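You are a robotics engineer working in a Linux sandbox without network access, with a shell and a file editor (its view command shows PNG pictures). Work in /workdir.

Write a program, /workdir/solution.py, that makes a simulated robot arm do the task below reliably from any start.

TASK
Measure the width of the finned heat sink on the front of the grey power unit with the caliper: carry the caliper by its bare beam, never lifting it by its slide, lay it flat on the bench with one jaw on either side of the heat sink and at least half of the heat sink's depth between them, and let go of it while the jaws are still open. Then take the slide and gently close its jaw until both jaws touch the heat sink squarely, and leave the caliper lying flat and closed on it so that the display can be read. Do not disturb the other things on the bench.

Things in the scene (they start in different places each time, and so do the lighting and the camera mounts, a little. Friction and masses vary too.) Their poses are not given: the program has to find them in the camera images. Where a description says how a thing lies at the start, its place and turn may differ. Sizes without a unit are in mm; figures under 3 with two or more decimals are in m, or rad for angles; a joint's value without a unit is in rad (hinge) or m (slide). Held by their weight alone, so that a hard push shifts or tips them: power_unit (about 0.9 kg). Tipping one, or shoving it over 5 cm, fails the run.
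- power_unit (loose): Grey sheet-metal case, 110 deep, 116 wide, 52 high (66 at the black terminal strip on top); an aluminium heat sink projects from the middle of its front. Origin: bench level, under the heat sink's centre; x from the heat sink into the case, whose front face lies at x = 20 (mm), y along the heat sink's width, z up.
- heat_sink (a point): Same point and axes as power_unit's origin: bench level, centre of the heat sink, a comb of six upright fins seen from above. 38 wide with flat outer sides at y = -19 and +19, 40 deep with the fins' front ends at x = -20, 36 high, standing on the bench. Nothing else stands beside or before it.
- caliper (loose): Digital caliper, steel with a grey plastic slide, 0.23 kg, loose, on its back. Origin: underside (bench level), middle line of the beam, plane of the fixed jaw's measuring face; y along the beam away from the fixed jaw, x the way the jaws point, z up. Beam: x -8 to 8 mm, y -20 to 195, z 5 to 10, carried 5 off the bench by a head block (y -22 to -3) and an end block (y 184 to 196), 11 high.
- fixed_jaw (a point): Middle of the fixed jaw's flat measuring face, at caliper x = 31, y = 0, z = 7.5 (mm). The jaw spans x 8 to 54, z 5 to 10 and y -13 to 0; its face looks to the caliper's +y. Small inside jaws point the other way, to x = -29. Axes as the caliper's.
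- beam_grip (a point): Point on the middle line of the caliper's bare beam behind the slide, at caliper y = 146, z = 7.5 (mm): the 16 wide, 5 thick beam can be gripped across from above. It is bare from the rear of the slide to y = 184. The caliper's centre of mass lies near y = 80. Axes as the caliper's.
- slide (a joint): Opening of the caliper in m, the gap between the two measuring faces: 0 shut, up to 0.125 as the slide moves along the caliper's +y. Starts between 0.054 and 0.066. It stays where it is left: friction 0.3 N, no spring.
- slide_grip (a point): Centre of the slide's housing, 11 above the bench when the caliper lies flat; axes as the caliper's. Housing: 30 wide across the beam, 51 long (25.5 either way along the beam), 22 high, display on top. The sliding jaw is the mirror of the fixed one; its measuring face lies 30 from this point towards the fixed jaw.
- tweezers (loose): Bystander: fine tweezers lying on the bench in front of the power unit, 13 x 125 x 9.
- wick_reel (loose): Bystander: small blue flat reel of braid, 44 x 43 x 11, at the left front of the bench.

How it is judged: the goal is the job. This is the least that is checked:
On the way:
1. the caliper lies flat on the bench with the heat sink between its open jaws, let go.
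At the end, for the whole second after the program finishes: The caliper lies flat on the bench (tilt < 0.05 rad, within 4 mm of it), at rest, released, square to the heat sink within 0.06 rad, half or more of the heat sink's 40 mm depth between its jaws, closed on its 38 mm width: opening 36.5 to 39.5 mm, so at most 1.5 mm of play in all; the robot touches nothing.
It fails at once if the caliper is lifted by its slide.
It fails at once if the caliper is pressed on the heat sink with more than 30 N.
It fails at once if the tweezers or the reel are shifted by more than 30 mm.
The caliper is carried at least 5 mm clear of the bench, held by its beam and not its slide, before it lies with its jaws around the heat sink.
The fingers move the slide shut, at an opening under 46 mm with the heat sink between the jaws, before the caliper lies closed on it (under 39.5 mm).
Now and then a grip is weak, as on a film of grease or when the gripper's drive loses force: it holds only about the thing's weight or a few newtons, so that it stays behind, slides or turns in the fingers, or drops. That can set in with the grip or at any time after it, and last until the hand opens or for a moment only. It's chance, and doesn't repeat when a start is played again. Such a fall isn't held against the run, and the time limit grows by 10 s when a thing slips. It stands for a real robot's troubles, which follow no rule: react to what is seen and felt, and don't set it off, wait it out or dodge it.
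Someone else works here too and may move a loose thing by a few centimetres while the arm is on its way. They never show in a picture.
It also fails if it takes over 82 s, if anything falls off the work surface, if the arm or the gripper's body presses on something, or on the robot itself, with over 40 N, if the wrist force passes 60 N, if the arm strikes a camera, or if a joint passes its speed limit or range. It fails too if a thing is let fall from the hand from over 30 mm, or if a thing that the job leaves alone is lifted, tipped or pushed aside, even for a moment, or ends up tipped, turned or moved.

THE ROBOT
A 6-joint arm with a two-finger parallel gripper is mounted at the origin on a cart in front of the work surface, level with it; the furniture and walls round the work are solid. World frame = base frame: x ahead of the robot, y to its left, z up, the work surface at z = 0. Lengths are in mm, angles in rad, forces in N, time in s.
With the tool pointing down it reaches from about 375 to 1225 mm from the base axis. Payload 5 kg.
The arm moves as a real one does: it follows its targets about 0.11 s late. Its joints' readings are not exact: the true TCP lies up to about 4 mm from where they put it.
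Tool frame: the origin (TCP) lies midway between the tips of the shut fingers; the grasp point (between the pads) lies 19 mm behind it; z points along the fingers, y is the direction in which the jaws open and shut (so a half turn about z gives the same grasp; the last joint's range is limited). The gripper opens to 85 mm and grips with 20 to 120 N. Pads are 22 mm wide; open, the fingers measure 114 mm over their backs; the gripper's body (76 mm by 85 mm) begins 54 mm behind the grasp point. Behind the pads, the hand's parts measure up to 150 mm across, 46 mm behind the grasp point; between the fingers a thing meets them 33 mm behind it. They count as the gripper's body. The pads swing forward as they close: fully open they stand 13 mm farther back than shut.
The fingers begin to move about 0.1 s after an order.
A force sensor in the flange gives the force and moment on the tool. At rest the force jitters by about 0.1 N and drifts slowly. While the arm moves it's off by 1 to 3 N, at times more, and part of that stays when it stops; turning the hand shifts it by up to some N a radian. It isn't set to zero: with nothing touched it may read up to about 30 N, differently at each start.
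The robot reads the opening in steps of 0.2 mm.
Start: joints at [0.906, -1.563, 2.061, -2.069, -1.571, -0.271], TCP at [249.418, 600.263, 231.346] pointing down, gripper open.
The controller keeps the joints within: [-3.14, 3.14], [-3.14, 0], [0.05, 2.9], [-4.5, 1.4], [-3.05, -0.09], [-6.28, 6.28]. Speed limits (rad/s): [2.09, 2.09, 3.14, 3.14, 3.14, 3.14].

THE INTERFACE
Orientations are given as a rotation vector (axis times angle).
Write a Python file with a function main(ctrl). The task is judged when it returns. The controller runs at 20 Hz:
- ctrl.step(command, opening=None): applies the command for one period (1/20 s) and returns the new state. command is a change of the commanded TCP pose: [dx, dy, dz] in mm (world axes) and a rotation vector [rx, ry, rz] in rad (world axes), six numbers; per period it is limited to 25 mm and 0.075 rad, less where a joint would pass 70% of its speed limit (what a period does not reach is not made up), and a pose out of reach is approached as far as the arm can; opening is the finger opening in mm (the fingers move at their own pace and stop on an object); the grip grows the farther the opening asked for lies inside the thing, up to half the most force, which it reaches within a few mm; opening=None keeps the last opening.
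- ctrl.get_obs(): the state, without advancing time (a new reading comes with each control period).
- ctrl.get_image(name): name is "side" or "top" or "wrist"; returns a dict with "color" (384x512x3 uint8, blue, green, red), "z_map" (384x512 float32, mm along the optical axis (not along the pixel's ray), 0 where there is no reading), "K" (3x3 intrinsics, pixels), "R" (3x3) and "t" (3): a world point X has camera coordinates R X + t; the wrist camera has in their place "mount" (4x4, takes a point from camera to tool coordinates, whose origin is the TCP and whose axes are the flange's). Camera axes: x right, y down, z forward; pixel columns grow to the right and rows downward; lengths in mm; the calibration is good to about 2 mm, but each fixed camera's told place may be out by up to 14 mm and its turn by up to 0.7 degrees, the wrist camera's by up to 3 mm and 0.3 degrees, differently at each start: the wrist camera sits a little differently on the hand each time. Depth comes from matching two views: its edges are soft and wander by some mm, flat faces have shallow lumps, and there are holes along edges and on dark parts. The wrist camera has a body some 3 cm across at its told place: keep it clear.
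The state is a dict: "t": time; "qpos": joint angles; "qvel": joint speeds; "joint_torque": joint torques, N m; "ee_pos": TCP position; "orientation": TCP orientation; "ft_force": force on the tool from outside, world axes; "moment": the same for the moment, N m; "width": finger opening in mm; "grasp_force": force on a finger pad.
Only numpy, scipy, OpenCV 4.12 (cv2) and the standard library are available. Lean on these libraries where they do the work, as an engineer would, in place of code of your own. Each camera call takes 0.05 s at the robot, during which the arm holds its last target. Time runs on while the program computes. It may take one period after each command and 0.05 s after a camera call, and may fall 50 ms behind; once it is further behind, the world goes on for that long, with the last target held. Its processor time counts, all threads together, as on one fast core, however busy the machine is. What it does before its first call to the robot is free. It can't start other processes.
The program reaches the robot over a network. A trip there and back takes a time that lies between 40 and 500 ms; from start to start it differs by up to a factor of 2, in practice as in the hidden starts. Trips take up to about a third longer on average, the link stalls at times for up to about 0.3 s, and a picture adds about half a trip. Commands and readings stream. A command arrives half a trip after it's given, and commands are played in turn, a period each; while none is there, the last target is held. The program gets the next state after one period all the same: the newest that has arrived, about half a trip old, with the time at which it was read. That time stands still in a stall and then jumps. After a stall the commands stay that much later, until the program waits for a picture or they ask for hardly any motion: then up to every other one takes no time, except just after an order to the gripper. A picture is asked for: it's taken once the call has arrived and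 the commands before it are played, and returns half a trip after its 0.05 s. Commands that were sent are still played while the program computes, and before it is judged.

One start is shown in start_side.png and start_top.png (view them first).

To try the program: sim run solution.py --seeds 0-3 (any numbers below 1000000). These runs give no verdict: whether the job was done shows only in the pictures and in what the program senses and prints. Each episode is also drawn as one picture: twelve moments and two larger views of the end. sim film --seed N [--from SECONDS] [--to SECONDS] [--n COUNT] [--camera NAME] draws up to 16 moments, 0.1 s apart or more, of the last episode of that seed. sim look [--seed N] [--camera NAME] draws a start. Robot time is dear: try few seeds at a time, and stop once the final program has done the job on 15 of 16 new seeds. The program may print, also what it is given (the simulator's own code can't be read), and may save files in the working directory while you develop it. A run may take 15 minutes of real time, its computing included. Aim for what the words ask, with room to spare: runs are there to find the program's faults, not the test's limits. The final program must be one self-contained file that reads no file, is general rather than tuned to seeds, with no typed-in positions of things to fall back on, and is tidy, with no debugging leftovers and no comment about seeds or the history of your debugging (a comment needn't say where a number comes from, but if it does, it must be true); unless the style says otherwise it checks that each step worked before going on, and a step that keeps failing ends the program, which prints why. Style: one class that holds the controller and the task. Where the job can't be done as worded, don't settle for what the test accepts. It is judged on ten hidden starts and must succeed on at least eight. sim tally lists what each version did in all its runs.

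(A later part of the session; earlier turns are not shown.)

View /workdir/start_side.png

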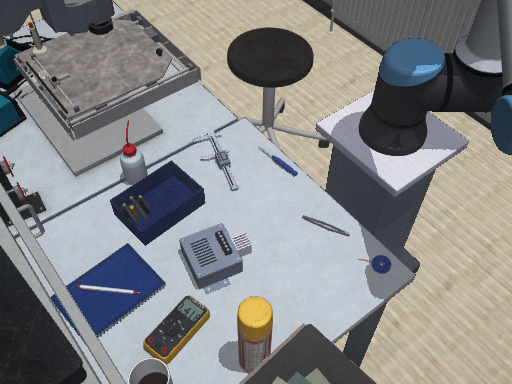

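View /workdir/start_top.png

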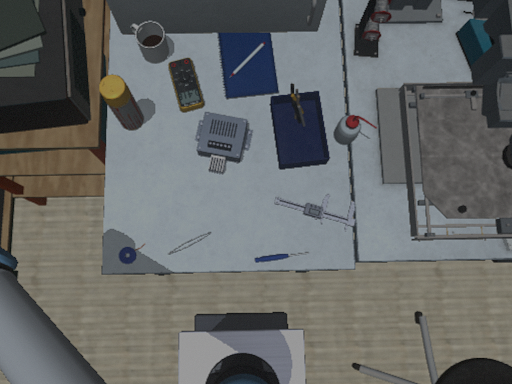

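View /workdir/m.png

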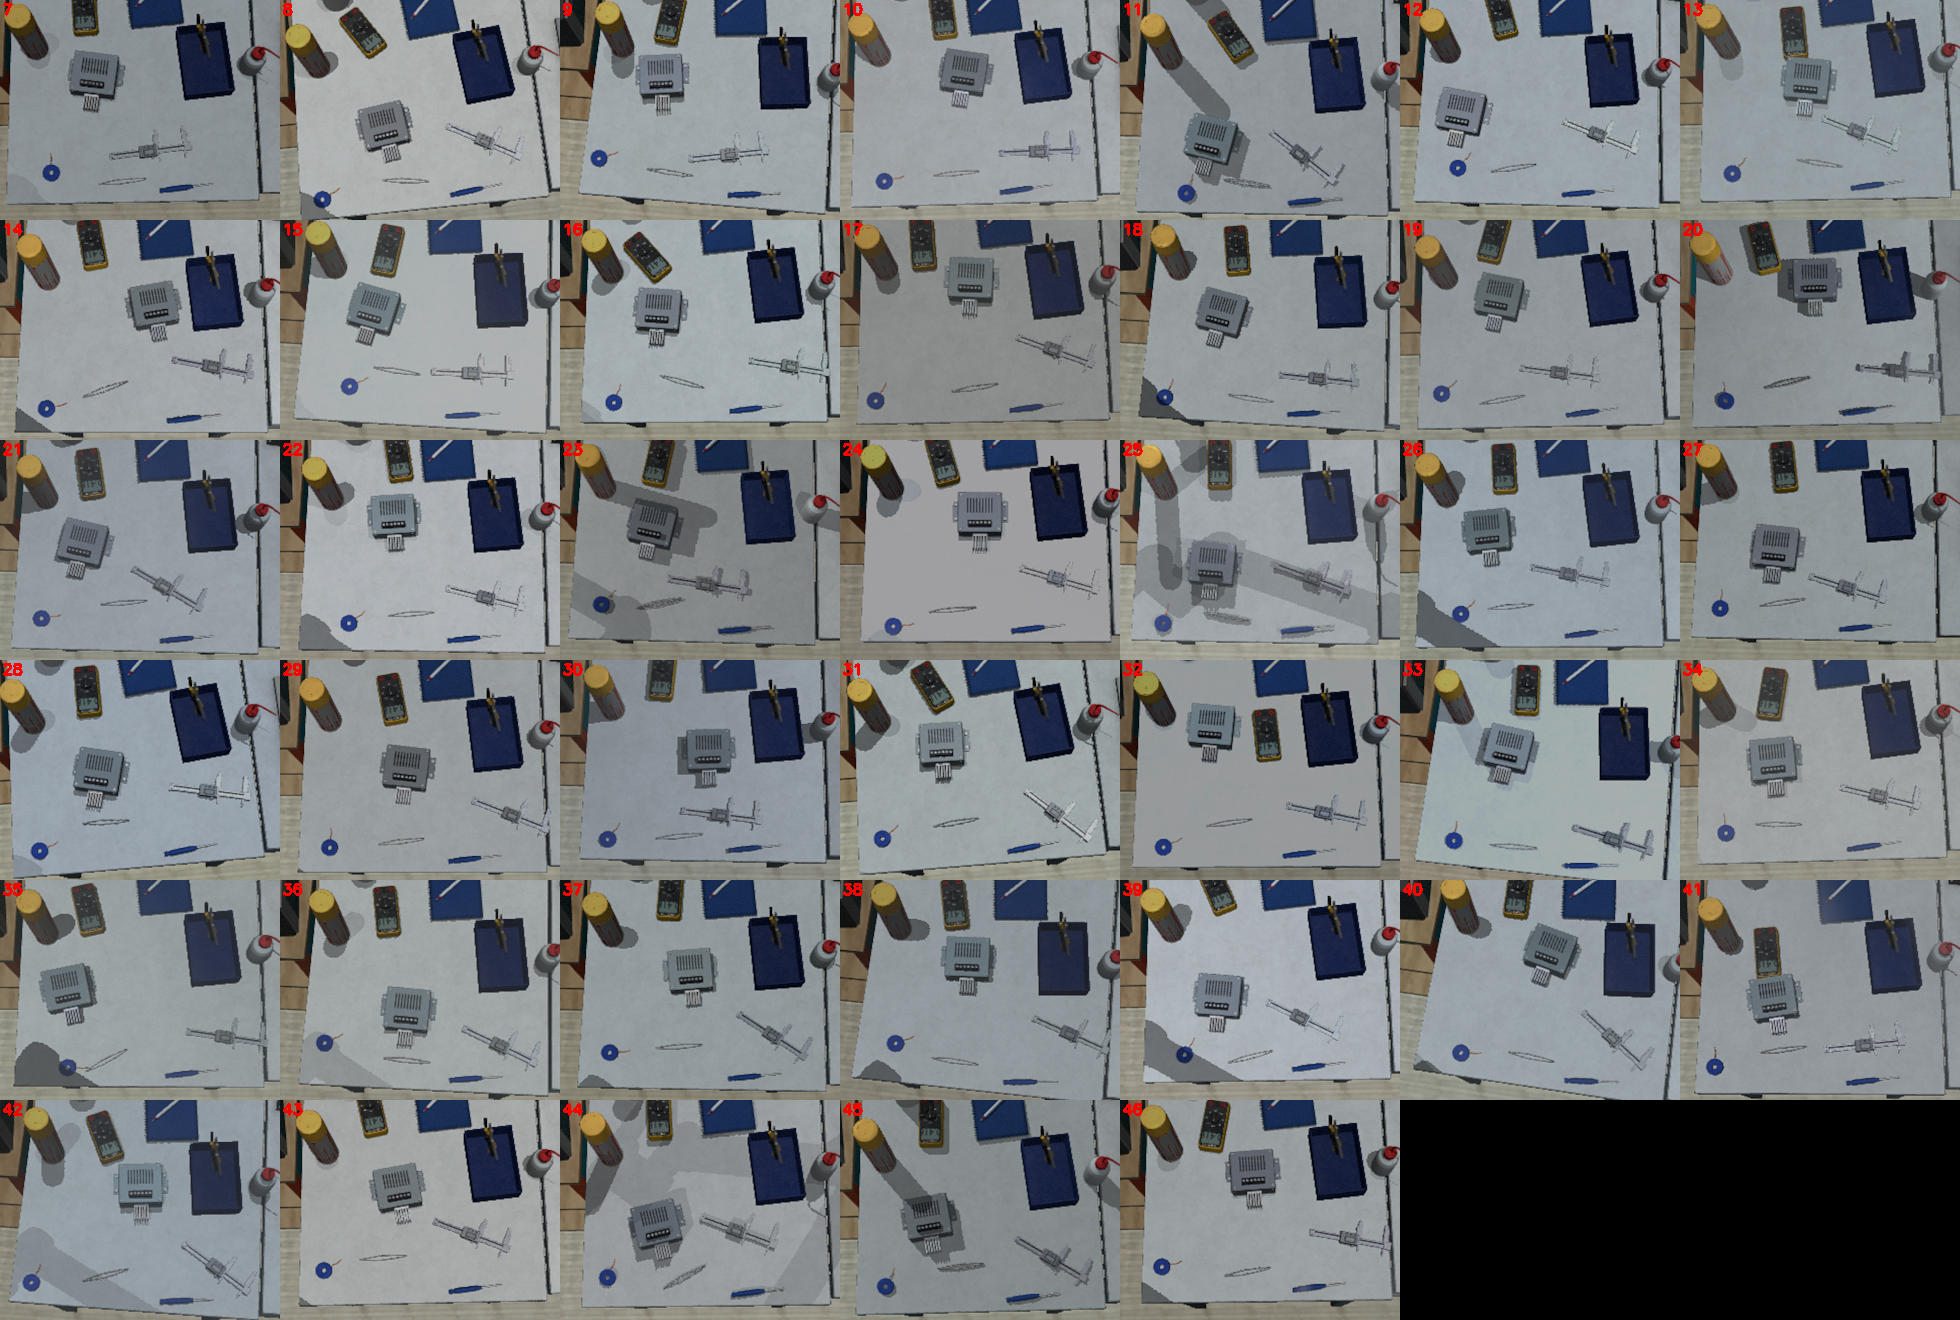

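```bash
cd /workdir; cat > solution.py <<'E'
"""Lay the caliper around the power unit's heat sink and close its slide on it.

Lengths are in mm and angles in rad. Poses are 4x4 frames whose z is the height above the
bench. The hand's frame has x along the fingers' travel and y away from the wrist camera, so
that it is parallel to the caliper's frame in every grip.
"""
from types import SimpleNamespace

import cv2
import numpy as np
from scipy import ndimage, optimize
from scipy.spatial.transform import Rotation


def box(x0, x1, y0, y1):
    return [(x0, y0), (x1, y0), (x1, y1), (x0, y1)]


def frame(x=0.0, y=0.0, z=0.0, yaw=0.0):
    c, s = np.cos(yaw), np.sin(yaw)
    return np.array([[c, -s, 0, x], [s, c, 0, y], [0, 0, 1, z], [0, 0, 0, 1.0]])


def rigid(rotvec, shift):
    pose = np.eye(4)
    pose[:3, :3] = Rotation.from_rotvec(rotvec).as_matrix()
    pose[:3, 3] = shift
    return pose


def coords(pose):
    """x, y, z and yaw of a frame."""
    return np.r_[pose[:3, 3], np.arctan2(-pose[0, 1], pose[1, 1])]


def flat(pose, z=0.0):
    """The level frame at height z that has the same place and yaw."""
    x, y, _, yaw = coords(pose)
    return frame(x, y, z, yaw)


def apply(pose, points):
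    return points @ pose[:3, :3].T + pose[:3, 3]


def part(outline, bottom, top, slides=False, solid=True):
    """An upright prism; the outline runs anticlockwise. The top of a comb is not solid."""
    return SimpleNamespace(outline=np.array(outline, float), bottom=bottom, top=top,
                           slides=slides, solid=solid)


FIXED_JAW = part([(8, -13), (32, -13), (55, -7.5), (54, 0), (8, 0)], 5, 10)
CALIPER_PARTS = [
    FIXED_JAW,
    part(box(-8, 8, -3, 184), 5, 10),                                             # beam
    part(box(-9.5, 9.5, -22, -3), 0, 11),                                         # head block
    part(box(-9, 9, 184, 196), 0, 11),                                            # end block
    part([(-29, -3), (-21, -3), (-21, -5), (-8, -5), (-8, 0), (-29, 0)], 6, 9),   # inside jaw
    part([(8, 0), (54, 0), (55, 7.5), (32, 13), (8, 13)], 5, 10, slides=True),    # sliding jaw
    part([(-29, 1), (-8, 1), (-8, 6), (-21, 6), (-21, 4), (-29, 4)], 6, 9, slides=True),
    part(box(-13, 13, 4, 8.5), 0, 14, slides=True),                               # collar
    part(box(-15, 15, 8.5, 55.5), 0, 22, slides=True),                            # housing
    part(box(-20, -15, 16, 23), 10, 16, slides=True, solid=False),                # lock screw
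]
UNIT_PARTS = [
    part(box(-20, 20, -19, 19), 0, 36, solid=False),                              # heat sink
    part(box(20, 130, -58, 58), 0, 52),                                           # case
    part(box(36, 52, -30, 30), 52, 66, solid=False),                              # terminal strip
]

SINK_WIDTH = 38.0
BEAM_WIDTH = 16.0
HOUSING_WIDTH = 30.0
HOUSING_REAR = 55.5          # behind the sliding jaw's face
JAW_LENGTH = 54.0
PAD_HALF_WIDTH = 11.0
PAD_SETBACK = 13.0           # of the fully open fingertips
CAMERA_AHEAD = 70.0          # of the TCP

CELL = 2.0                   # grid of the height maps
MAP_CORNER = np.array([150.0, -600.0])
MAP_SHAPE = (400, 600)


class CaliperTask:
    def __init__(self, ctrl):
        self.ctrl = ctrl
        self.unit = self.make_thing("power unit", UNIT_PARTS, levels=(36, 52, 66), gap=0.0)
        self.caliper = self.make_thing("caliper", CALIPER_PARTS, levels=(10, 22), gap=60.0)
        self.clutter = np.zeros(MAP_SHAPE, np.float32)
        self.mount_shift = np.zeros(3)
        self.bench_z = 0.0

    # ------------------------------------------------------------------ models

    @staticmethod
    def make_thing(name, parts, levels, gap):
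        """A thing's model, with sample points along its outlines and on its top faces."""
        edges, tops = [], []
        for index, p in enumerate(parts):
            for a, b in zip(p.outline, np.roll(p.outline, -1, axis=0)):
                length = np.linalg.norm(b - a)
                along = (b - a) / length
                for d in np.arange(2.0, length - 1.9, 1.5):
                    edges.append([*(a + d * along), p.top, p.slides, along[1], -along[0], p.bottom])
            low, high = p.outline.min(0), p.outline.max(0)
            pitch = 8.0 if (high - low).min() > 50 else 3.0
            contour = p.outline.astype(np.float32)
            tops += [[x, y, p.top, p.slides, index]
                     for x in np.arange(low[0] + 2.5, high[0], pitch)
                     for y in np.arange(low[1] + 2.5, high[1], pitch)
                     if p.solid and cv2.pointPolygonTest(contour, (x, y), True) > 2.4]
        return SimpleNamespace(name=name, parts=parts, levels=levels, gap=gap, pose=None,
                               edges=np.array(edges), tops=np.array(tops))

    @staticmethod
    def placed(samples, gap):
        """Sample points in the thing's frame with its slide at the given opening."""
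        return samples[:, :3] + np.outer(samples[:, 3], (0, gap, 0))

    @staticmethod
    def draw(thing, pose, corner, shape, cell):
        """Height map of a thing's model; rows run along x and columns along y."""
        heights = np.zeros(shape, np.float32)
        for p in sorted(thing.parts, key=lambda p: p.top):
            outline = (p.outline + (0, thing.gap * p.slides)) @ pose[:2, :2].T + pose[:2, 3]
            pixels = np.rint((outline - corner) / cell * 16).astype(np.int32)
            cv2.fillPoly(heights, [pixels[:, ::-1]], float(p.top), shift=4)
        return heights

    # ------------------------------------------------------------------ views

    @staticmethod
    def camera_points(image):
        """Points in the camera's frame, with small holes filled and NaN in the large ones."""
        depth = image["z_map"]
        share = cv2.blur((depth > 0).astype(np.float32), (3, 3))
        filled = np.where(depth > 0, depth, cv2.blur(depth, (3, 3)) / np.maximum(share, 0.1))
        filled[(depth <= 0) & (share < 0.5)] = np.nan
        rows, columns = np.indices(depth.shape, np.float32)
        k = image["K"].astype(np.float32)
        return np.dstack([(columns - k[0, 2]) / k[0, 0] * filled,
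                          (rows - k[1, 2]) / k[1, 1] * filled, filled])

    def make_view(self, image, camera, pivot):
        """A point cloud, turned about the bench point under the pivot so that the bench is z = 0."""
        points = self.camera_points(image)
        bench = apply(camera, points[::4, ::4].reshape(-1, 3)) - (*pivot, 0)
        bench = bench[(abs(bench[:, 2]) < 30) & (np.hypot(bench[:, 0], bench[:, 1]) < 400)]
        if len(bench) < 300:
            raise RuntimeError("the bench is not in the picture")
        design = np.c_[bench[:, :2], np.ones(len(bench))]
        plane = np.array([0, 0, np.median(bench[:, 2])])
        for _ in range(4):
            error = abs(bench[:, 2] - design @ plane)
            near = error < 2.5 * np.median(error)
            plane = np.linalg.lstsq(design[near], bench[near, 2], rcond=None)[0]
        camera = (frame(*pivot) @ rigid((-plane[1], plane[0], 0), (0, 0, 0))
                  @ frame(-pivot[0], -pivot[1], -plane[2]) @ camera)
        cloud = cv2.transform(points, camera[:3].astype(np.float32))
        return SimpleNamespace(cloud=cloud, camera=camera, K=image["K"], bench_z=plane[2],
                               hidden=np.zeros(cloud.shape[:2], bool))

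    def wrist_view(self, image, state):
        mount = frame(*self.mount_shift) @ image["mount"]
        tool = rigid(state["orientation"], state["ee_pos"])
        view = self.make_view(image, tool @ mount, state["ee_pos"][:2])
        # The hand fills the picture from the fingertips down, and stands above them.
        tip_row = int(self.project(mount, image["K"], np.array([PAD_HALF_WIDTH + 3, 0, 0]))[1])
        hand = ~(view.cloud[..., 2] < state["ee_pos"][2] - view.bench_z - 3)
        hand[:tip_row] = False
        view.hidden = cv2.dilate(hand.astype(np.uint8), np.ones((9, 9), np.uint8)) > 0
        return view

    @staticmethod
    def project(camera, intrinsics, points):
        pixels = apply(np.linalg.inv(camera), points) @ intrinsics.T
        return (pixels[..., :2] / pixels[..., 2:]).astype(np.float32)

    def seen_heights(self, view, pose, points):
        """For a 2-D array of points in a frame, the height in it of what is seen in their place."""
        pixels = self.project(view.camera, view.K, apply(pose, points))
        seen = cv2.remap(view.cloud, pixels, None, cv2.INTER_LINEAR, borderValue=(np.nan,) * 3)
        return (seen - pose[:3, 3]) @ pose[:3, 2]

    @staticmethod
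    def height_map(points, corner, shape, cell):
        """Greatest height of the points in each cell, NaN where there are none."""
        points = points[np.isfinite(points[:, 2])]
        cells = np.rint((points[:, :2] - corner) / cell).astype(int)
        inside = ((cells >= 0) & (cells < shape)).all(1)
        heights = np.full(shape, np.nan, np.float32)
        np.fmax.at(heights, tuple(cells[inside].T), points[inside, 2])
        return heights

    def calibrate_mount(self, image, width):
        """Correct the wrist camera's told place by where it sees the fully open pads."""
        x, y, z = apply(image["mount"], self.camera_points(image).reshape(-1, 3)).T
        pads = abs(z + PAD_SETBACK + 20) < 10
        sides = np.array([-1, 1])
        middle = np.mean([np.median(y[pads & (abs(x) < 6) & (abs(y - s * width / 2) < 5)])
                          for s in sides])
        flank = np.median(x[pads & (abs(abs(y - middle) - width / 2 - 3.5) < 1.5)
                            & (abs(x - PAD_HALF_WIDTH) < 5)])
        # The tips are where the black inner faces give way to the bench behind them.
        depths = np.arange(-5.0, 5.0, 0.1) - PAD_SETBACK
        grey = image["color"].mean(2)
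        tips = []
        for s in sides:
            across, down = np.meshgrid(flank - np.arange(4.0, 19.0), depths, indexing="ij")
            line = np.dstack([across, np.full_like(down, middle + s * width / 2), down])
            u, v = np.moveaxis(self.project(image["mount"], image["K"], line), -1, 0)
            profile = ndimage.map_coordinates(grey, [v, u], order=1).mean(0)
            tips.append(depths[np.argmax(ndimage.gaussian_filter1d(profile, 8, order=1))])
        shift = np.array([PAD_HALF_WIDTH - flank, -middle, -PAD_SETBACK - np.mean(tips)])
        if not (abs(shift) < 5).all():
            raise RuntimeError("the wrist camera does not see the pads where they should be")
        self.mount_shift = shift

    # ------------------------------------------------------------------ finding things

    def search(self, view, thing, centre, reach, yaws, spread=4.0, cell=3.0):
        """Rough pose from matching the model's height levels to the view's."""
        half = int(135 / cell)
        size = 2 * (int(reach / cell) + half) + 1
        corner = np.asarray(centre) - size // 2 * cell
        heights = self.height_map(view.cloud[~view.hidden], corner, (size, size), cell)
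        levels = np.array([0, *thing.levels], np.float32)
        votes = np.nan_to_num(1 - np.minimum(((heights[..., None] - levels) / spread) ** 2 / 2, 2))
        middle = frame(*-self.middle(thing))
        ring = cv2.getStructuringElement(cv2.MORPH_ELLIPSE, (9, 9))
        best, best_pose = -np.inf, None
        for yaw in yaws:
            turned = frame(yaw=yaw) @ middle
            model = self.draw(thing, turned, -half * cell, (2 * half + 1,) * 2, cell)
            template = (abs(model[..., None] - levels) < 2).astype(np.float32)
            template[..., 0] *= 0.5 * cv2.dilate((model > 0).astype(np.uint8), ring)
            _, score, _, (column, row) = cv2.minMaxLoc(
                cv2.matchTemplate(votes, template, cv2.TM_CCORR))
            if score > best:
                best, best_pose = score, frame(*corner + cell * (np.r_[row, column] + half)) @ turned
        return best_pose

    @staticmethod
    def middle(thing):
        corners = np.vstack([p.outline for p in thing.parts])
        return (corners.min(0) + corners.max(0)) / 2

    def search_gap(self, view, pose, gap):
        """Rough opening from where the fixed jaw lies, given a pose that fits the slide."""
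        gaps = np.arange(15.0, 126.0)
        jaw = self.caliper.tops[self.caliper.tops[:, 4] == 0, :3]
        points = jaw + np.outer(gap - gaps, (0, 1, 0))[:, None]
        matches = (abs(self.seen_heights(view, pose, points) - FIXED_JAW.top) < 2.5).mean(1)
        matches = ndimage.gaussian_filter1d(matches, 2)
        if matches.max() < 0.5:
            return pose, gap
        found = gaps[np.argmax(matches)]
        return pose @ frame(y=gap - found), found

    def edge_offsets(self, view, pose, points, normals, bottom, floor, reach):
        """How far outwards the depth steps lie from the model's edges (NaN where none is found)."""
        top = points[:, 2]
        rays = points - apply(np.linalg.inv(pose), view.camera[:3, 3])
        facing = (rays * normals).sum(1) < 0
        level = (top + floor) / 2
        points = np.c_[points[:, :2], np.where(facing, np.clip(level, bottom, top), top)]
        steps = np.linspace(-reach, reach, 25)
        heights = self.seen_heights(view, pose, points[:, None] + steps[:, None] * normals[:, None])
        above = heights - level[:, None]
        crossing = (above[:, :-1] > 0) & (above[:, 1:] <= 0)
        index = np.argmin(np.where(crossing, abs(steps[:-1] + steps[1:]), np.inf), axis=1)
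        rows = np.arange(len(points))
        inner, outer = above[rows, index], above[rows, index + 1]
        visible = np.isfinite(heights[:, 8:17]).all(1) & ~(heights > top[:, None] + 3).any(1)
        found = visible & crossing[rows, index]
        offsets = np.full(len(points), np.nan)
        offsets[found] = steps[index[found]] + inner[found] / (inner - outer)[found] * reach / 12
        # An outline also seems to shift when the thing rises; a side face does not.
        lean = np.where(facing & (level > bottom), 0, (rays * normals).sum(1) / rays[:, 2])
        return points, normals - np.outer(lean, (0, 0, 1)), offsets, visible

    def fit(self, view, thing, pose, gap, gap_doubt=3.0):
        """Refine a pose and opening on the depth image; None if the model does not fit it."""
        leeway = [5, 5, 5, 0.1, 0.1, 0.1, gap_doubt] if thing is self.caliper \
            else [5, 5, 1e-3, 1e-5, 1e-5, 0.05, 1e-3]
        corner, cell = np.array([-60.0, -80.0]), 0.5
        relief = self.draw(SimpleNamespace(parts=thing.parts, gap=gap), frame(), corner,
                           (420, 600), cell)

        def relief_at(points):
            return relief[tuple(np.rint((points[:, :2] - corner) / cell).astype(int).T)]

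        normals = np.c_[thing.edges[:, 4:6], np.zeros(len(thing.edges))]
        beside = relief_at(self.placed(thing.edges, gap) + 1.8 * normals)
        bare = ((beside < thing.edges[:, 2] - 6) & (thing.edges[:, 6] < 10)
                & (relief_at(self.placed(thing.edges, gap) - normals) <= thing.edges[:, 2]))
        edges, normals, beside = thing.edges[bare], normals[bare], beside[bare]
        tops = thing.tops[relief_at(self.placed(thing.tops, gap)) == thing.tops[:, 2]]

        for reach in (7.0, 4.0, 2.5, 2.0):
            points = self.placed(edges, gap)
            floor = np.where(beside > 0, beside, -apply(pose, points * (1, 1, 0))[:, 2])
            points, directions, offsets, visible = self.edge_offsets(
                view, pose, points, normals, edges[:, 6], floor, reach)
            top_points = self.placed(tops, gap)
            rises = self.seen_heights(view, pose, top_points[None])[0] - tops[:, 2]
            points = np.vstack([points, top_points])
            directions = np.vstack([directions, np.tile((0, 0, 1.0), (len(tops), 1))])
            slides = np.r_[edges[:, 3], tops[:, 3]]
            errors = np.r_[offsets, rises]
            used = abs(errors) <= reach
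            design = np.c_[directions, np.cross(points, directions), slides * directions[:, 1]]
            design = np.vstack([design[used] * leeway, 0.5 * np.eye(7)])
            errors = np.r_[errors[used], np.zeros(7)]
            step = leeway * optimize.least_squares(
                lambda p: design @ p - errors, np.zeros(7), lambda p: design,
                loss="soft_l1", f_scale=reach / 4, xtol=1e-4, ftol=1e-4).x
            pose, gap = pose @ rigid(step[3:6], step[:3]), gap + step[6]

        good = abs(offsets) < 1.2
        for axis in (0, 1):
            group = visible & (abs(normals[:, axis]) > 0.7)
            if good[group].sum() < max(15, 0.6 * group.sum()):
                return None
        for index in np.unique(tops[:, 4]):
            rise = rises[(tops[:, 4] == index) & (rises < 3)]
            if len(rise) > 8 and (rise < -3).mean() > 0.3:
                return None
        return pose, gap
E
cat > t1.py <<'E'
import pickle,time,numpy as np
from solution import *
np.set_printoptions(suppress=True,precision=3,linewidth=160)
L,log=pickle.load(open('d/p1.pkl','rb'));D=pickle.load(open('d/p0.pkl','rb'))
T=CaliperTask(None)
im=D['top'];cam=np.eye(4);cam[:3,:3]=im['R'];cam[:3,3]=im['t']
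t=time.time();v=T.make_view(im,np.linalg.inv(cam),(550,0));print(time.time()-t,v.bench_z)
for th,sp in((T.unit,7),(T.caliper,5)):
    t=time.time();th.pose=T.search(v,th,(550,0),350,np.arange(-np.pi,np.pi,.1),sp,4.);print(coords(th.pose),time.time()-t)
for i in(0,1):
    t=time.time();T.calibrate_mount(L[i],L[i]['obs']['width']);print(T.mount_shift,time.time()-t)
for th,ids in((T.caliper,(0,1,2,3)),(T.unit,(5,6))):
  for i in ids:
    t=time.time();v=T.wrist_view(L[i],L[i]['obs']);t1=time.time()
    p=T.search(v,th,apply(th.pose,np.r_[T.middle(th),0])[:2],70,coords(th.pose)[3]+np.arange(-.4,.41,.05));g=th.gap
    if th is T.caliper:p,g=T.search_gap(v,p,g)
    t2=time.time();r=T.fit(v,th,p,g);t3=time.time()
    print(i,coords(p),g,r and (coords(r[0]),r[1],r[0][2,:2]),v.bench_z,np.array([t1-t,t2-t1,t3-t2]))
E
OMP_NUM_THREADS=1 python3 t1.py
```

```text
0.008231878280639648 -7.3645774241547866
[423.689 247.324   0.      0.158] 0.483386754989624
[ 408.607 -133.618    0.      -0.342] 0.363297700881958
[1.604 1.429 1.25 ] 0.012544393539428711
[1.58  1.438 1.25 ] 0.010833978652954102
0 [ 421.826 -158.632    0.      -0.292] 59.0 (array([ 423.068, -160.238,   -0.079,   -0.291]), np.float64(61.00407961713226), array([-0.001,  0.001])) 1.6930215601245246 [0.007 0.062 0.012]
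1 [ 421.826 -158.632    0.      -0.292] 59.0 (array([ 422.854, -160.607,    0.12 ,   -0.292]), np.float64(61.27684074455929), array([-0.004, -0.001])) 1.363297884216953 [0.005 0.061 0.01 ]
2 [ 422.688 -155.759    0.      -0.292] 56.0 (array([ 422.864, -160.548,    0.016,   -0.291]), np.float64(61.47627889139807), array([-0.001,  0.001])) 1.1909623063795511 [0.005 0.061 0.01 ]
3 [ 421.538 -159.59     0.      -0.292] 60.0 (array([ 423.054, -160.007,    0.055,   -0.29 ]), np.float64(61.12756301861107), array([ 0.005, -0.   ])) 1.0363234477929824 [0.005 0.062 0.01 ]
5 [436.19  220.62    0.      0.208] 0.0 (array([438.532, 221.516,  -0.001,   0.221]), np.float64(0.0), array([-0., -0.])) 1.4406445437721849 [0.004 0.072 0.009]
6 [436.19  220.62    0.      0.208] 0.0 (array([438.526, 221.732,  -0.001,   0.221]), np.float64(0.0), array([-0., -0.])) 1.3058533567585027 [0.004 0.074 0.009]
```

```bash
cd /workdir; python3 - <<'E'
s=open('solution.py').read()
s=s.replace('''CELL = 2.0 ''','''BEAM_GRIP_Z = 2.5            # heights of the TCP
SLIDE_GRIP_Z = 11.5
CARRY_HEIGHT = 20.0          # of the caliper's underside
LOW_THING = 3.0              # heights that count as something lying on the bench ...
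TALL_THING = 15.0            # ... and as too tall to carry the caliper over
NEAREST_REACH = 385.0
FORCE_LIMIT = 18.0           # N
PERIOD = 0.05                # s

CELL = 2.0 ''')
s=s.replace('''        self.bench_z = 0.0

''','''        self.bench_z = 0.0
        self.state = ctrl.get_obs()
        self.target = self.sensed_pose()

''',1)
s+='''
    def locate(self, view, thing, reach=70.0, turn=0.4):
        """Update a thing's pose from a view: where it was last, or else near there."""
        found = self.fit(view, thing, thing.pose, thing.gap)
        if found is None:
            centre = apply(thing.pose, np.r_[self.middle(thing), 0])[:2]
            yaws = coords(thing.pose)[3] + np.arange(-turn, turn, 0.05)
            pose, gap = self.search(view, thing, centre, reach, yaws), thing.gap
            if thing is self.caliper:
                pose, gap = self.search_gap(view, pose, gap)
            found = self.fit(view, thing, pose, gap)
        if found is not None:
            thing.pose, thing.gap = found
        return found is not None

    def map_clutter(self, view, things):
        """Enter in the map what a view shows on the bench apart from the given things."""
        known = np.zeros(MAP_SHAPE, np.uint8)
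        for thing in things:
            known |= self.draw(thing, thing.pose, MAP_CORNER, MAP_SHAPE, CELL) > 0
        known = cv2.dilate(known, np.ones((3, 3), np.uint8))
        cloud = view.cloud.copy()
        on_known = self.map_value(known, np.nan_to_num(cloud)) & (cloud[..., 2] > LOW_THING)
        cloud[cv2.dilate(on_known, np.ones((7, 7), np.uint8)) > 0, 2] = 0
        heights = self.height_map(cloud[~view.hidden], MAP_CORNER, MAP_SHAPE, CELL)
        heights[np.isfinite(heights)] -= 0.5      # the greatest of several readings runs high
        self.clutter = np.where(np.isfinite(heights), heights, self.clutter) * (known == 0)

    @staticmethod
    def map_value(grid, points):
        cells = np.rint((points[..., :2] - MAP_CORNER) / CELL).astype(int)
        cells = np.clip(cells, 0, np.array(MAP_SHAPE) - 1)
        return grid[cells[..., 0], cells[..., 1]]

    @staticmethod
    def distance_map(occupied):
        return CELL * (cv2.distanceTransform((~occupied).astype(np.uint8), cv2.DIST_L2, 5) - 0.5)

    # ------------------------------------------------------------------ arm and gripper

    def sensed_pose(self):
        """x, y, z and yaw of the hand in the robot's own coordinates."""
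        tool_x = Rotation.from_rotvec(self.state["orientation"]).apply((1, 0, 0))
        return np.r_[self.state["ee_pos"], np.arctan2(tool_x[0], -tool_x[1])]

    def hand(self):
        return frame(*self.target - (0, 0, self.bench_z, 0))

    def step(self, change=(0, 0, 0, 0), opening=None):
        self.state = self.ctrl.step([*change[:3], 0, 0, change[3]], opening)
        self.target = self.target + change

    def wait(self, periods):
        for _ in range(periods):
            self.step()

    def move(self, pose, speed=300.0, opening=None):
        """Move the hand straight and smoothly to a frame; back off if it meets something."""
        change = coords(pose) + (0, 0, self.bench_z, 0) - self.target
        distance, turn = np.linalg.norm(change[:3]), abs(change[3])
        duration = max(np.pi / 2 * distance / speed, np.sqrt(distance / speed), 1.4 * turn, 0.15)
        progress = (1 - np.cos(np.linspace(0, np.pi, int(duration / PERIOD) + 2))) / 2
        for share in np.diff(progress):
            self.step(share * change, opening)

    def set_fingers(self, opening, rate=2.0):
        """Run the fingers gently to an opening and wait until they stand still."""
        start = self.state["width"]
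        for value in np.linspace(start, opening, int(abs(opening - start) / rate) + 2)[1:]:
            self.step(opening=value)
        last, since = start, self.state["t"]
        for _ in range(40):
            self.step()
            width = self.state["width"]
            if abs(width - last) > 0.3 or abs(width - start) < 0.3:
                last, since = width, self.state["t"]
            if self.state["t"] - since > 0.2:
                break

    def picture(self):
        """A wrist picture taken with the arm at rest."""
        for _ in range(4):
            self.wait(5)
            image = self.ctrl.get_image("wrist")
            self.state = self.ctrl.get_obs()
            if abs(self.state["qvel"]).max() < 0.02:
                return image
        raise RuntimeError("the arm does not come to rest")

    def look(self):
        view = self.wrist_view(self.picture(), self.state)
        self.bench_z = view.bench_z
        return view

    @staticmethod
    def within_reach(pose):
        pose = pose.copy()
        pose[:2, 3] *= max(1.0, NEAREST_REACH / np.hypot(*pose[:2, 3]))
        return pose

    def rise(self, height):
        if self.hand()[2, 3] < height:
            self.move(flat(self.hand(), height), speed=200)

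    # ------------------------------------------------------------------ survey

    def find_things(self):
        """Find both things roughly from above, then the power unit from close by."""
        image = self.ctrl.get_image("top")
        camera = np.linalg.inv(np.vstack([np.c_[image["R"], image["t"]], (0, 0, 0, 1)]))
        centre = MAP_CORNER + CELL * np.array(MAP_SHAPE) / 2
        view = self.make_view(image, camera, centre)
        yaws = np.arange(-np.pi, np.pi, 0.1)
        self.unit.pose = self.search(view, self.unit, centre, 350, yaws, spread=7, cell=4)
        self.caliper.pose = self.search(view, self.caliper, centre, 350, yaws, spread=5, cell=4)

        self.move(self.within_reach(self.unit.pose @ frame(-70, 50, self.target[2])), speed=450)
        self.move(self.within_reach(self.unit.pose @ frame(-20, 50, 150)))
        self.calibrate_mount(self.picture(), self.state["width"])
        self.survey(self.unit, frame(-20, 50, 150))

    def survey(self, thing, viewpoint):
        """Locate a thing from a viewpoint given in its frame, from higher up if need be."""
        for extra, reach, turn in ((0, 70, 0.4), (60, 120, 0.8), (120, 250, np.pi)):
            goal = self.within_reach(flat(thing.pose) @ frame(z=extra) @ viewpoint)
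            self.rise(min(goal[2, 3], 90))
            self.move(goal)
            view = self.look()
            if self.locate(view, thing, reach, turn):
                self.map_clutter(view, [self.unit, self.caliper])
                return view
        raise RuntimeError(f"cannot find the {thing.name}")

    # ------------------------------------------------------------------ planning

    def outline(self, grip=None):
        """Points round the caliper, and round the fingers at a grip on its beam."""
        points = self.placed(self.caliper.edges[::2], self.caliper.gap)
        if grip is None:
            return points
        return np.vstack([points, self.finger_outline(grip, BEAM_WIDTH + 8)])

    @staticmethod
    def finger_outline(grip, opening):
        across = opening / 2 + np.linspace(-4, 8, 5)
        x, y = np.meshgrid(np.r_[-across, across], np.linspace(-1, 1, 9) * PAD_HALF_WIDTH)
        return np.c_[x.ravel(), y.ravel() + grip, np.zeros(x.size)]

    def seat(self, tips, play=0.0):
        """The caliper's pose with its jaw tips at that x of the unit and play at the fixed jaw."""
        return flat(self.unit.pose) @ frame(tips - JAW_LENGTH, -SINK_WIDTH / 2 - play)

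    def plan_seat(self):
        """Choose how deep to seat the jaws and where to grip, keeping clear of other things."""
        free = self.distance_map(self.clutter > LOW_THING)
        tips = max(np.arange(13.0, 17.6, 0.5), key=lambda x: min(
            self.map_value(free, apply(self.seat(x, 1.5), self.outline())).min(), 8))
        nearest = self.caliper.gap + HOUSING_REAR + PAD_HALF_WIDTH + 6
        grip = max(np.arange(nearest, 170, 2), key=lambda y: min(
            self.map_value(free, apply(self.seat(tips), self.finger_outline(y, 24))).min(),
            self.map_value(free, apply(self.caliper.pose, self.finger_outline(y, 30))).min(), 6))
        return tips, grip

    def plan_path(self, start, goal, grip):
        """Poses that take the caliper round tall things, and past low ones where that can be."""
        unit = self.draw(self.unit, self.unit.pose, MAP_CORNER, MAP_SHAPE, CELL) > 0
        tall = self.distance_map(unit | (self.clutter > TALL_THING))
        low = self.distance_map(self.clutter > LOW_THING)
        outline = self.outline(grip)[::2]
        centre = frame(y=80)
        first, last = coords(start @ centre), coords(goal @ centre)
        shares = np.linspace(0, 1, 16)[:, None]

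        def rate(via):
            way = np.vstack([first + shares * (via - first), via + shares * (last - via)])
            poses = np.array([frame(*w) for w in way]) @ np.linalg.inv(centre)
            points = outline @ poses[:, :2, :3].transpose(0, 2, 1) + poses[:, None, :2, 3]
            strides = np.linalg.norm(np.gradient(way * (1, 1, 0, 100), axis=0), axis=1)
            room = self.map_value(tall, points).min(1)
            reach = np.hypot(*(poses @ (0, grip, 0, 1))[:, :2].T)
            over_low = self.map_value(low, points).min(1) < 6
            over_edge = self.map_value(self.clutter, way) < -30
            cost = strides @ (1 + 3 * over_low + 20 * over_edge + np.maximum(14 - room, 0) ** 2
                              + np.maximum(NEAREST_REACH - reach, 0))
            return cost, room.min()

        vias = [np.r_[(first + share * (last - first))[:2] + shift * goal[:2, 0], 0, yaw]
                for share in (0, 0.25, 0.5, 0.75) for shift in np.arange(-120, 61, 20)
                for yaw in (first[3], first[3] + share * (last[3] - first[3]), last[3])]
        via = min(vias, key=lambda v: rate(v)[0])
        if rate(via)[1] < 2:
            raise RuntimeError("there is no free way to the heat sink")
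        return [frame(*via) @ np.linalg.inv(centre), goal]

    # ------------------------------------------------------------------ carrying

    def jaw_play(self):
        """Play at the fixed and at the sliding jaw, x of the jaw tips and turn, on the unit."""
        relative = np.linalg.inv(self.unit.pose) @ self.caliper.pose
        face = apply(relative, np.array([JAW_LENGTH - 16, 0, 7.5]))
        fixed = -SINK_WIDTH / 2 - face[1]
        return SimpleNamespace(fixed=fixed, sliding=self.caliper.gap - SINK_WIDTH - fixed,
                               tips=face[0] + 16, turn=coords(relative)[3])

    def carry(self, pose, height, speed):
        """Move the held caliper to a pose, at a height above where it was gripped."""
        before = self.hand()
        self.move(flat(flat(pose) @ np.linalg.inv(flat(self.caliper.pose)) @ before,
                       BEAM_GRIP_Z + height), speed)
        self.caliper.pose = self.hand() @ np.linalg.inv(before) @ self.caliper.pose

    def check_hold(self):
        """A fresh view, after checking in it that the caliper still sits level in the fingers."""
        view = self.look()
        found = self.fit(view, self.caliper, self.caliper.pose, self.caliper.gap, gap_doubt=0.01)
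        if found is None or abs(self.state["width"] - BEAM_WIDTH) > 2:
            return None
        self.caliper.pose = found[0]
        return view

    def place_caliper(self):
        tips, grip = self.plan_seat()
        self.move(flat(self.caliper.pose) @ frame(y=grip, z=32), opening=32)
        self.locate(self.look(), self.caliper)
        self.move(flat(self.caliper.pose) @ frame(y=grip, z=BEAM_GRIP_Z), speed=60)
        self.set_fingers(BEAM_WIDTH - 8)
        self.carry(self.caliper.pose, CARRY_HEIGHT, 50)
        assert self.check_hold()
        for pose in self.plan_path(flat(self.caliper.pose), self.seat(-34, 40), grip):
            self.carry(pose, CARRY_HEIGHT, 160)
        self.locate(self.check_hold(), self.unit)
        centred = (self.caliper.gap - SINK_WIDTH) / 2
        self.carry(self.seat(-30, centred), CARRY_HEIGHT, 100)
        self.carry(self.seat(tips, 3), CARRY_HEIGHT, 80)
        self.carry(self.seat(tips, 3), 1.5, 50)
        self.locate(self.check_hold(), self.unit)
        self.carry(self.seat(tips, -0.2), 1.5, 5)
        self.locate(self.check_hold(), self.unit)
        self.carry(self.caliper.pose, 0, 5)
        self.locate(self.check_hold(), self.unit)
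        self.set_fingers(BEAM_WIDTH + 8, rate=1)
        self.rise(45)

    def close_slide(self):
        over = flat(self.caliper.pose) @ frame(y=self.caliper.gap + 38, z=45)
        self.move(over, opening=44)
        view = self.look()
        self.locate(view, self.caliper), self.locate(view, self.unit)
        self.move(flat(self.caliper.pose) @ frame(y=self.caliper.gap + 38, z=SLIDE_GRIP_Z), 60)
        self.set_fingers(HOUSING_WIDTH - 2, rate=1)
        view = self.look()
        self.locate(view, self.caliper), self.locate(view, self.unit)
        for left, speed in ((2.5, 25), (-0.2, 4)):
            travel = self.caliper.gap - SINK_WIDTH - left
            self.move(self.hand() @ frame(y=-travel), speed)
            self.caliper.gap -= travel
            view = self.look()
            self.locate(view, self.caliper), self.locate(view, self.unit)
        self.set_fingers(HOUSING_WIDTH + 10, rate=1)
        self.rise(60)
        view = self.look()
        self.locate(view, self.caliper), self.locate(view, self.unit)

    def run(self):
        self.find_things()
        self.survey(self.caliper, frame(y=120, z=110))
        self.place_caliper()
        self.close_slide()


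def main(ctrl):
    CaliperTask(ctrl).run()
'''
open('solution.py','w').write(s)
E
cat > tail.py <<'E'

import pickle, os, sys, traceback
class Rec:
    def __init__(s,c): s.c=c;s.log=[];s.ims=[];s.notes=[]
    def get_obs(s):
        o=s.c.get_obs()
        if s.ims and 'obs' not in s.ims[-1]: s.ims[-1]['obs']=o
        return o
    def step(s,c,op=None):
        o=s.c.step(c,op);s.log.append((o,np.array(c),op));return o
    def get_image(s,n):
        im=s.c.get_image(n);s.ims.append(dict(im,name=n,i=len(s.log)));return im
class Dev(CaliperTask):
    def fit(s,view,thing,pose,gap,**k):
        r=super().fit(view,thing,pose,gap,**k)
        s.ctrl.notes.append((len(s.ctrl.ims)-1,thing.name,pose,gap,r,s.mount_shift,k))
        o=s.state
        msg=f"t{o['t']:.1f} im{len(s.ctrl.ims)-1} {sys._getframe(2).f_code.co_name[:11]:11} {thing.name[:4]} "
        if r is None: print(msg,'NO FIT');return r
        old=thing.pose,thing.gap;thing.pose,thing.gap=r;p=s.jaw_play();thing.pose,thing.gap=old
        if thing is s.caliper: msg+=f"{coords(r[0])} s{r[1]:.2f} tilt{r[0][2,:2]} w{o['width']:.1f} F{o['ft_force'].round(1)} M{o['moment'].round(2)} g{o['grasp_force']:.0f}"
        else:
            msg+=f"{coords(r[0])} bz{s.bench_z:.2f}"
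            if abs(p.fixed)<50: msg+=f" fix{p.fixed:.2f} sl{p.sliding:.2f} tips{p.tips:.1f} turn{p.turn:.4f}"
        print(msg);return r
def main(ctrl):
    np.set_printoptions(suppress=True,precision=3,linewidth=200)
    r=Rec(ctrl);T=Dev(r)
    try: T.run()
    except Exception: traceback.print_exc(file=sys.stdout)
    tag=f"{int(r.ims[0]['t'][0]*1000)%100000}"
    print('mount',T.mount_shift,'tag',tag)
    pickle.dump((r.log,r.ims,r.notes),open(f'd/r{tag}.pkl','wb'))
E
cat solution.py tail.py > dev.py; sim run dev.py --seeds 3
```

```text
seed 3: ran (15.53 s, 0.92 s of it while the program computed)
  peaks (forces smoothed over 0.04 s; joint_speed as a share of its limit): {'wrist_N': 7.67, 'joint_speed': 0.28}; upsets: ['caliper was moved 25 mm at 8.1 s']
  printed:
    /workdir/dev.py:201: RuntimeWarning: invalid value encountered in cast
      cells = np.rint((points[:, :2] - corner) / cell).astype(int)
    t7.3 im2 survey      powe [576.839  40.902  -0.      0.035] bz0.60
    t9.2 im3 survey      cali  NO FIT
    t9.2 im3 survey      cali [ 388.125 -156.412    0.09    -0.637] s63.38 tilt[-0.003  0.   ] w85.5 F[ 4.2 -1.   0.2] M[-0.02 -0.04  0.02] g0
    t10.6 im4 place_calip cali [ 388.198 -156.148    0.2     -0.637] s63.25 tilt[-0.001 -0.   ] w32.0 F[ 3.3 -1.8  0.2] M[-0.03 -0.04  0.04] g0
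    t14.1 im5 place_calip cali [ 388.253 -156.007   17.246   -0.637] s63.25 tilt[-0.     0.018] w13.8 F[ 3.9 -1.3 -2.7] M[ 0.09 -0.12  0.03] g59
    Traceback (most recent call last):
      File "/workdir/dev.py", line 642, in main
        try: T.run()
             ~~~~~^^
      File "/workdir/dev.py", line 608, in run
        self.place_caliper()
        ~~~~~~~~~~~~~~~~~~^^
      File "/workdir/dev.py", line 569, in place_caliper
        assert self.check_hold()
               ~~~~~~~~~~~~~~~^^
    AssertionError
    mount [ 0.247 -0.705  2.4  ] tag 3553
seed 3 drawn, picture: /workdir/pics/film_3_3.png
1 run
```

```bash
cd /workdir; cat > lg.py <<'E'
import pickle,sys,numpy as np,cv2
np.set_printoptions(suppress=True,precision=2,linewidth=200)
log,ims,notes=pickle.load(open(f'd/r{sys.argv[1]}.pkl','rb'))
a,b=float(sys.argv[2]),float(sys.argv[3]);k=int(sys.argv[4]) if len(sys.argv)>4 else 2
for o,c,op in [l for l in log if a<=l[0]['t']<=b][::k]: print(f"{o['t']:.2f} w{o['width']:.1f} g{o['grasp_force']:.0f}",o['ee_pos'],o['ft_force'].round(1),o['moment'],op and round(op,1))
r=[i['color'] for i in ims if i['name']=='wrist']
r+=[r[0]*0]*(-len(r)%4)
cv2.imwrite('m.png',np.vstack([np.hstack(r[i:i+4]) for i in range(0,len(r),4)]))
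E
python3 lg.py 3553 11.5 15
```

View /workdir/m.png

```text
11.53 w32.0 g0 [469.02 -47.04  15.01] [ 3.6 -1.3  0.8] [-0.03 -0.04  0.03] 26.0
11.62 w32.0 g0 [468.99 -46.98  10.17] [ 4.2 -1.1  0.1] [-0.03 -0.05  0.03] 22.0
11.72 w32.0 g0 [468.96 -46.93   6.01] [ 3.9 -1.5  0.2] [-0.03 -0.04  0.03] 18.0
11.85 w32.0 g0 [468.93 -46.89   3.31] [ 4.1 -1.6 -0.1] [-0.03 -0.05  0.04] 14.0
11.95 w28.9 g0 [468.96 -46.9    2.87] [ 4.5 -1.4  0. ] [-0.03 -0.05  0.03] 10.0
12.03 w26.0 g0 [468.99 -46.91   2.83] [ 4.3 -1.5  0.2] [-0.03 -0.05  0.03] None
12.16 w20.4 g0 [469.01 -46.91   2.83] [ 4.2 -1.5  0.1] [-0.03 -0.04  0.02] None
12.25 w16.9 g0 [469.01 -46.91   2.83] [ 4.4 -1.5  0.2] [-0.04 -0.05  0.04] None
12.34 w14.2 g45 [469.13 -46.97   2.93] [ 1.1 -0.6 10.7] [0.32 0.78 0.02] None
12.45 w13.8 g58 [469.22 -47.02   3.01] [ 2.4 -1.1  7. ] [0.16 0.4  0.  ] None
12.53 w13.8 g58 [469.22 -47.02   3.01] [ 2.3 -0.8  6.8] [ 0.17  0.4  -0.  ] None
12.62 w13.8 g58 [469.22 -47.02   3.01] [ 2.5 -1.   6.9] [0.16 0.39 0.01] None
12.68 w13.8 g58 [469.22 -47.02   3.01] [ 2.6 -1.   6.8] [0.16 0.39 0.  ] None
12.77 w13.8 g58 [469.22 -47.02   3.01] [ 2.5 -1.   7. ] [0.16 0.39 0.  ] None
12.96 w13.8 g58 [469.22 -47.02   3.01] [ 2.5 -1.   6.9] [0.16 0.4  0.  ] None
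13.04 w13.8 g58 [469.22 -47.02   3.01] [ 2.5 -0.9  6.8] [ 0.16  0.37 -0.  ] None
13.10 w13.8 g59 [469.2  -47.     3.08] [ 4.5 -1.8  0.1] [-0.06 -0.18  0.02] None
13.18 w13.8 g59 [468.91 -46.87   3.57] [ 4.3 -1.6 -2.1] [-0.03 -0.08  0.05] None
13.32 w13.8 g59 [468.78 -46.79   7.43] [ 3.6 -2.  -2.6] [ 0.09 -0.12  0.03] None
13.47 w13.8 g59 [468.83 -46.81  14.1 ] [ 4.5 -1.6 -2.6] [ 0.07 -0.12  0.03] None
13.57 w13.8 g59 [468.96 -46.86  17.59] [ 4.  -1.3 -3.4] [ 0.07 -0.15  0.03] None
```

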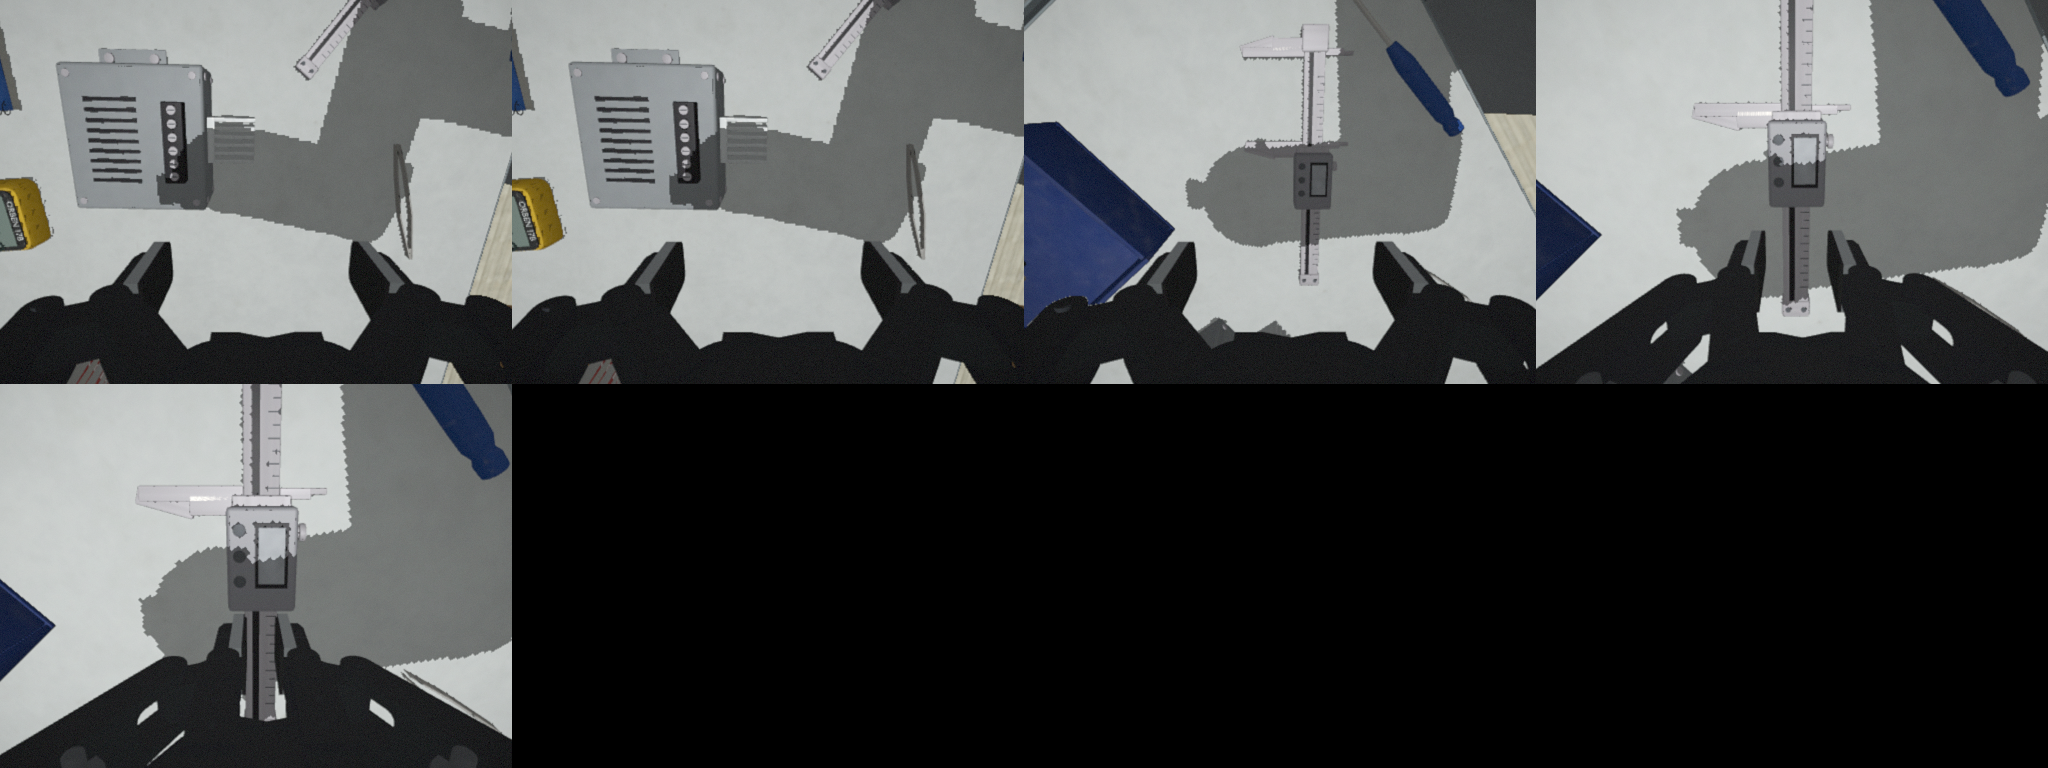

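```bash
cd /workdir; sed -i 's/abs(self.state\["width"\] - BEAM_WIDTH) > 2/abs(self.state["width"] - BEAM_WIDTH) > 4/; s/points = points\[np.isfinite(points\[:, 2\])\]/points = points[np.isfinite(points).all(1)]/' solution.py; cat solution.py tail.py > dev.py; sim run dev.py --seeds 4
```

```text
seed 4: ran (41.5 s, 1.33 s of it while the program computed)
  peaks (forces smoothed over 0.04 s; joint_speed as a share of its limit): {'wrist_N': 11.81, 'joint_speed': 0.27}
  printed:
    t7.8 im2 survey      powe  NO FIT
    t7.8 im2 survey      powe  NO FIT
    t9.2 im3 survey      powe  NO FIT
    t9.2 im3 survey      powe [542.067  32.611  -0.001  -0.211] bz2.82
    t11.6 im4 survey      cali  NO FIT
    t11.6 im4 survey      cali [ 453.765 -262.111    0.127   -0.2  ] s64.91 tilt[-0.004 -0.   ] w85.5 F[-10.3   3.   -4. ] M[0.04 0.3  0.1 ] g0
    t13.0 im5 place_calip cali [ 453.825 -262.971    0.026   -0.199] s65.99 tilt[0.001 0.   ] w32.0 F[-10.3   2.3  -3.9] M[0.02 0.31 0.1 ] g0
    t16.5 im6 place_calip cali [ 453.891 -262.857   17.117   -0.198] s65.99 tilt[-0.003  0.017] w13.5 F[-10.9   2.1  -7.8] M[0.13 0.29 0.1 ] g59
    t20.3 im7 place_calip cali [443.635  -6.829  17.357  -0.212] s65.99 tilt[-0.004  0.015] w13.5 F[-10.2   2.2  -7.4] M[0.14 0.26 0.1 ] g59
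    t20.3 im7 place_calip powe [542.81   33.108  -0.001  -0.21 ] bz1.52 fix40.93 sl-12.94 tips-34.6 turn-0.0012
    t23.2 im8 place_calip cali [498.017  20.084   0.127  -0.211] s65.99 tilt[-0.002  0.006] w13.5 F[-10.1   2.2  -6. ] M[0.08 0.3  0.08] g59
    t23.2 im8 place_calip powe [542.681  33.014  -0.001  -0.214] bz1.47 fix3.05 sl24.94 tips13.1 turn0.0034
    t25.2 im9 place_calip cali [498.375  23.326   0.181  -0.215] s65.99 tilt[-0.008  0.006] w13.5 F[-10.2   0.8  -6.6] M[-0.35  0.32  0.05] g59
    t25.2 im9 place_calip powe [542.943  34.51   -0.001  -0.226] bz1.47 fix1.51 sl26.48 tips13.1 turn0.0112
    t26.5 im10 place_calip cali [498.481  23.388  -0.047  -0.218] s65.99 tilt[-0.003  0.001] w13.5 F[-13.6   1.3   6.9] M[-0.33  1.36  0.  ] g60
    t26.5 im10 place_calip powe [542.925  34.576  -0.001  -0.228] bz1.43 fix1.57 sl26.42 tips13.2 turn0.0097
    t29.4 im11 close_slide cali [498.561  24.101   0.133  -0.219] s65.05 tilt[-0.007 -0.001] w44.0 F[-9.5  3.3 -4.6] M[0.05 0.28 0.08] g0
    t29.4 im11 close_slide powe [542.91   33.885  -0.001  -0.231] bz1.72 fix0.23 sl26.82 tips13.1 turn0.0117
    t32.6 im12 close_slide cali [498.806  23.978   0.013  -0.218] s65.07 tilt[-0.003  0.001] w28.9 F[-12.    2.5   1.2] M[0.06 0.83 0.06] g39
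    t32.6 im12 close_slide powe [542.697  34.127  -0.001  -0.235] bz1.48 fix0.45 sl26.61 tips13.7 turn0.0169
    t35.1 im13 close_slide cali [498.888  23.972  -0.108  -0.218] s40.51 tilt[0.003 0.003] w28.9 F[-10.3   4.   -1.1] M[0.43 0.37 0.07] g39
    t35.1 im13 close_slide powe [542.897  33.941  -0.002  -0.235] bz1.47 fix0.33 sl2.18 tips13.5 turn0.0166
    t37.0 im14 close_slide cali [498.863  23.634   0.026  -0.217] s38.25 tilt[-0.     0.001] w28.9 F[-9.3  5.5 -1.1] M[0.81 0.24 0.11] g39
    t37.0 im14 close_slide powe [542.666  33.335  -0.002  -0.229] bz1.48 fix-0.06 sl0.32 tips13.6 turn0.0126
    t40.0 im15 close_slide cali [498.606  23.482   0.02   -0.218] s38.24 tilt[-0.001  0.   ] w40.0 F[-9.7  2.7 -4.8] M[0.01 0.29 0.1 ] g0
    t40.0 im15 close_slide powe [542.647  32.951  -0.002  -0.228] bz1.84 fix-0.21 sl0.45 tips13.2 turn0.0102
    mount [-0.413 -0.632 -1.45 ] tag 14903
seed 4 drawn, picture: /workdir/pics/film_4_4.png
1 run
```

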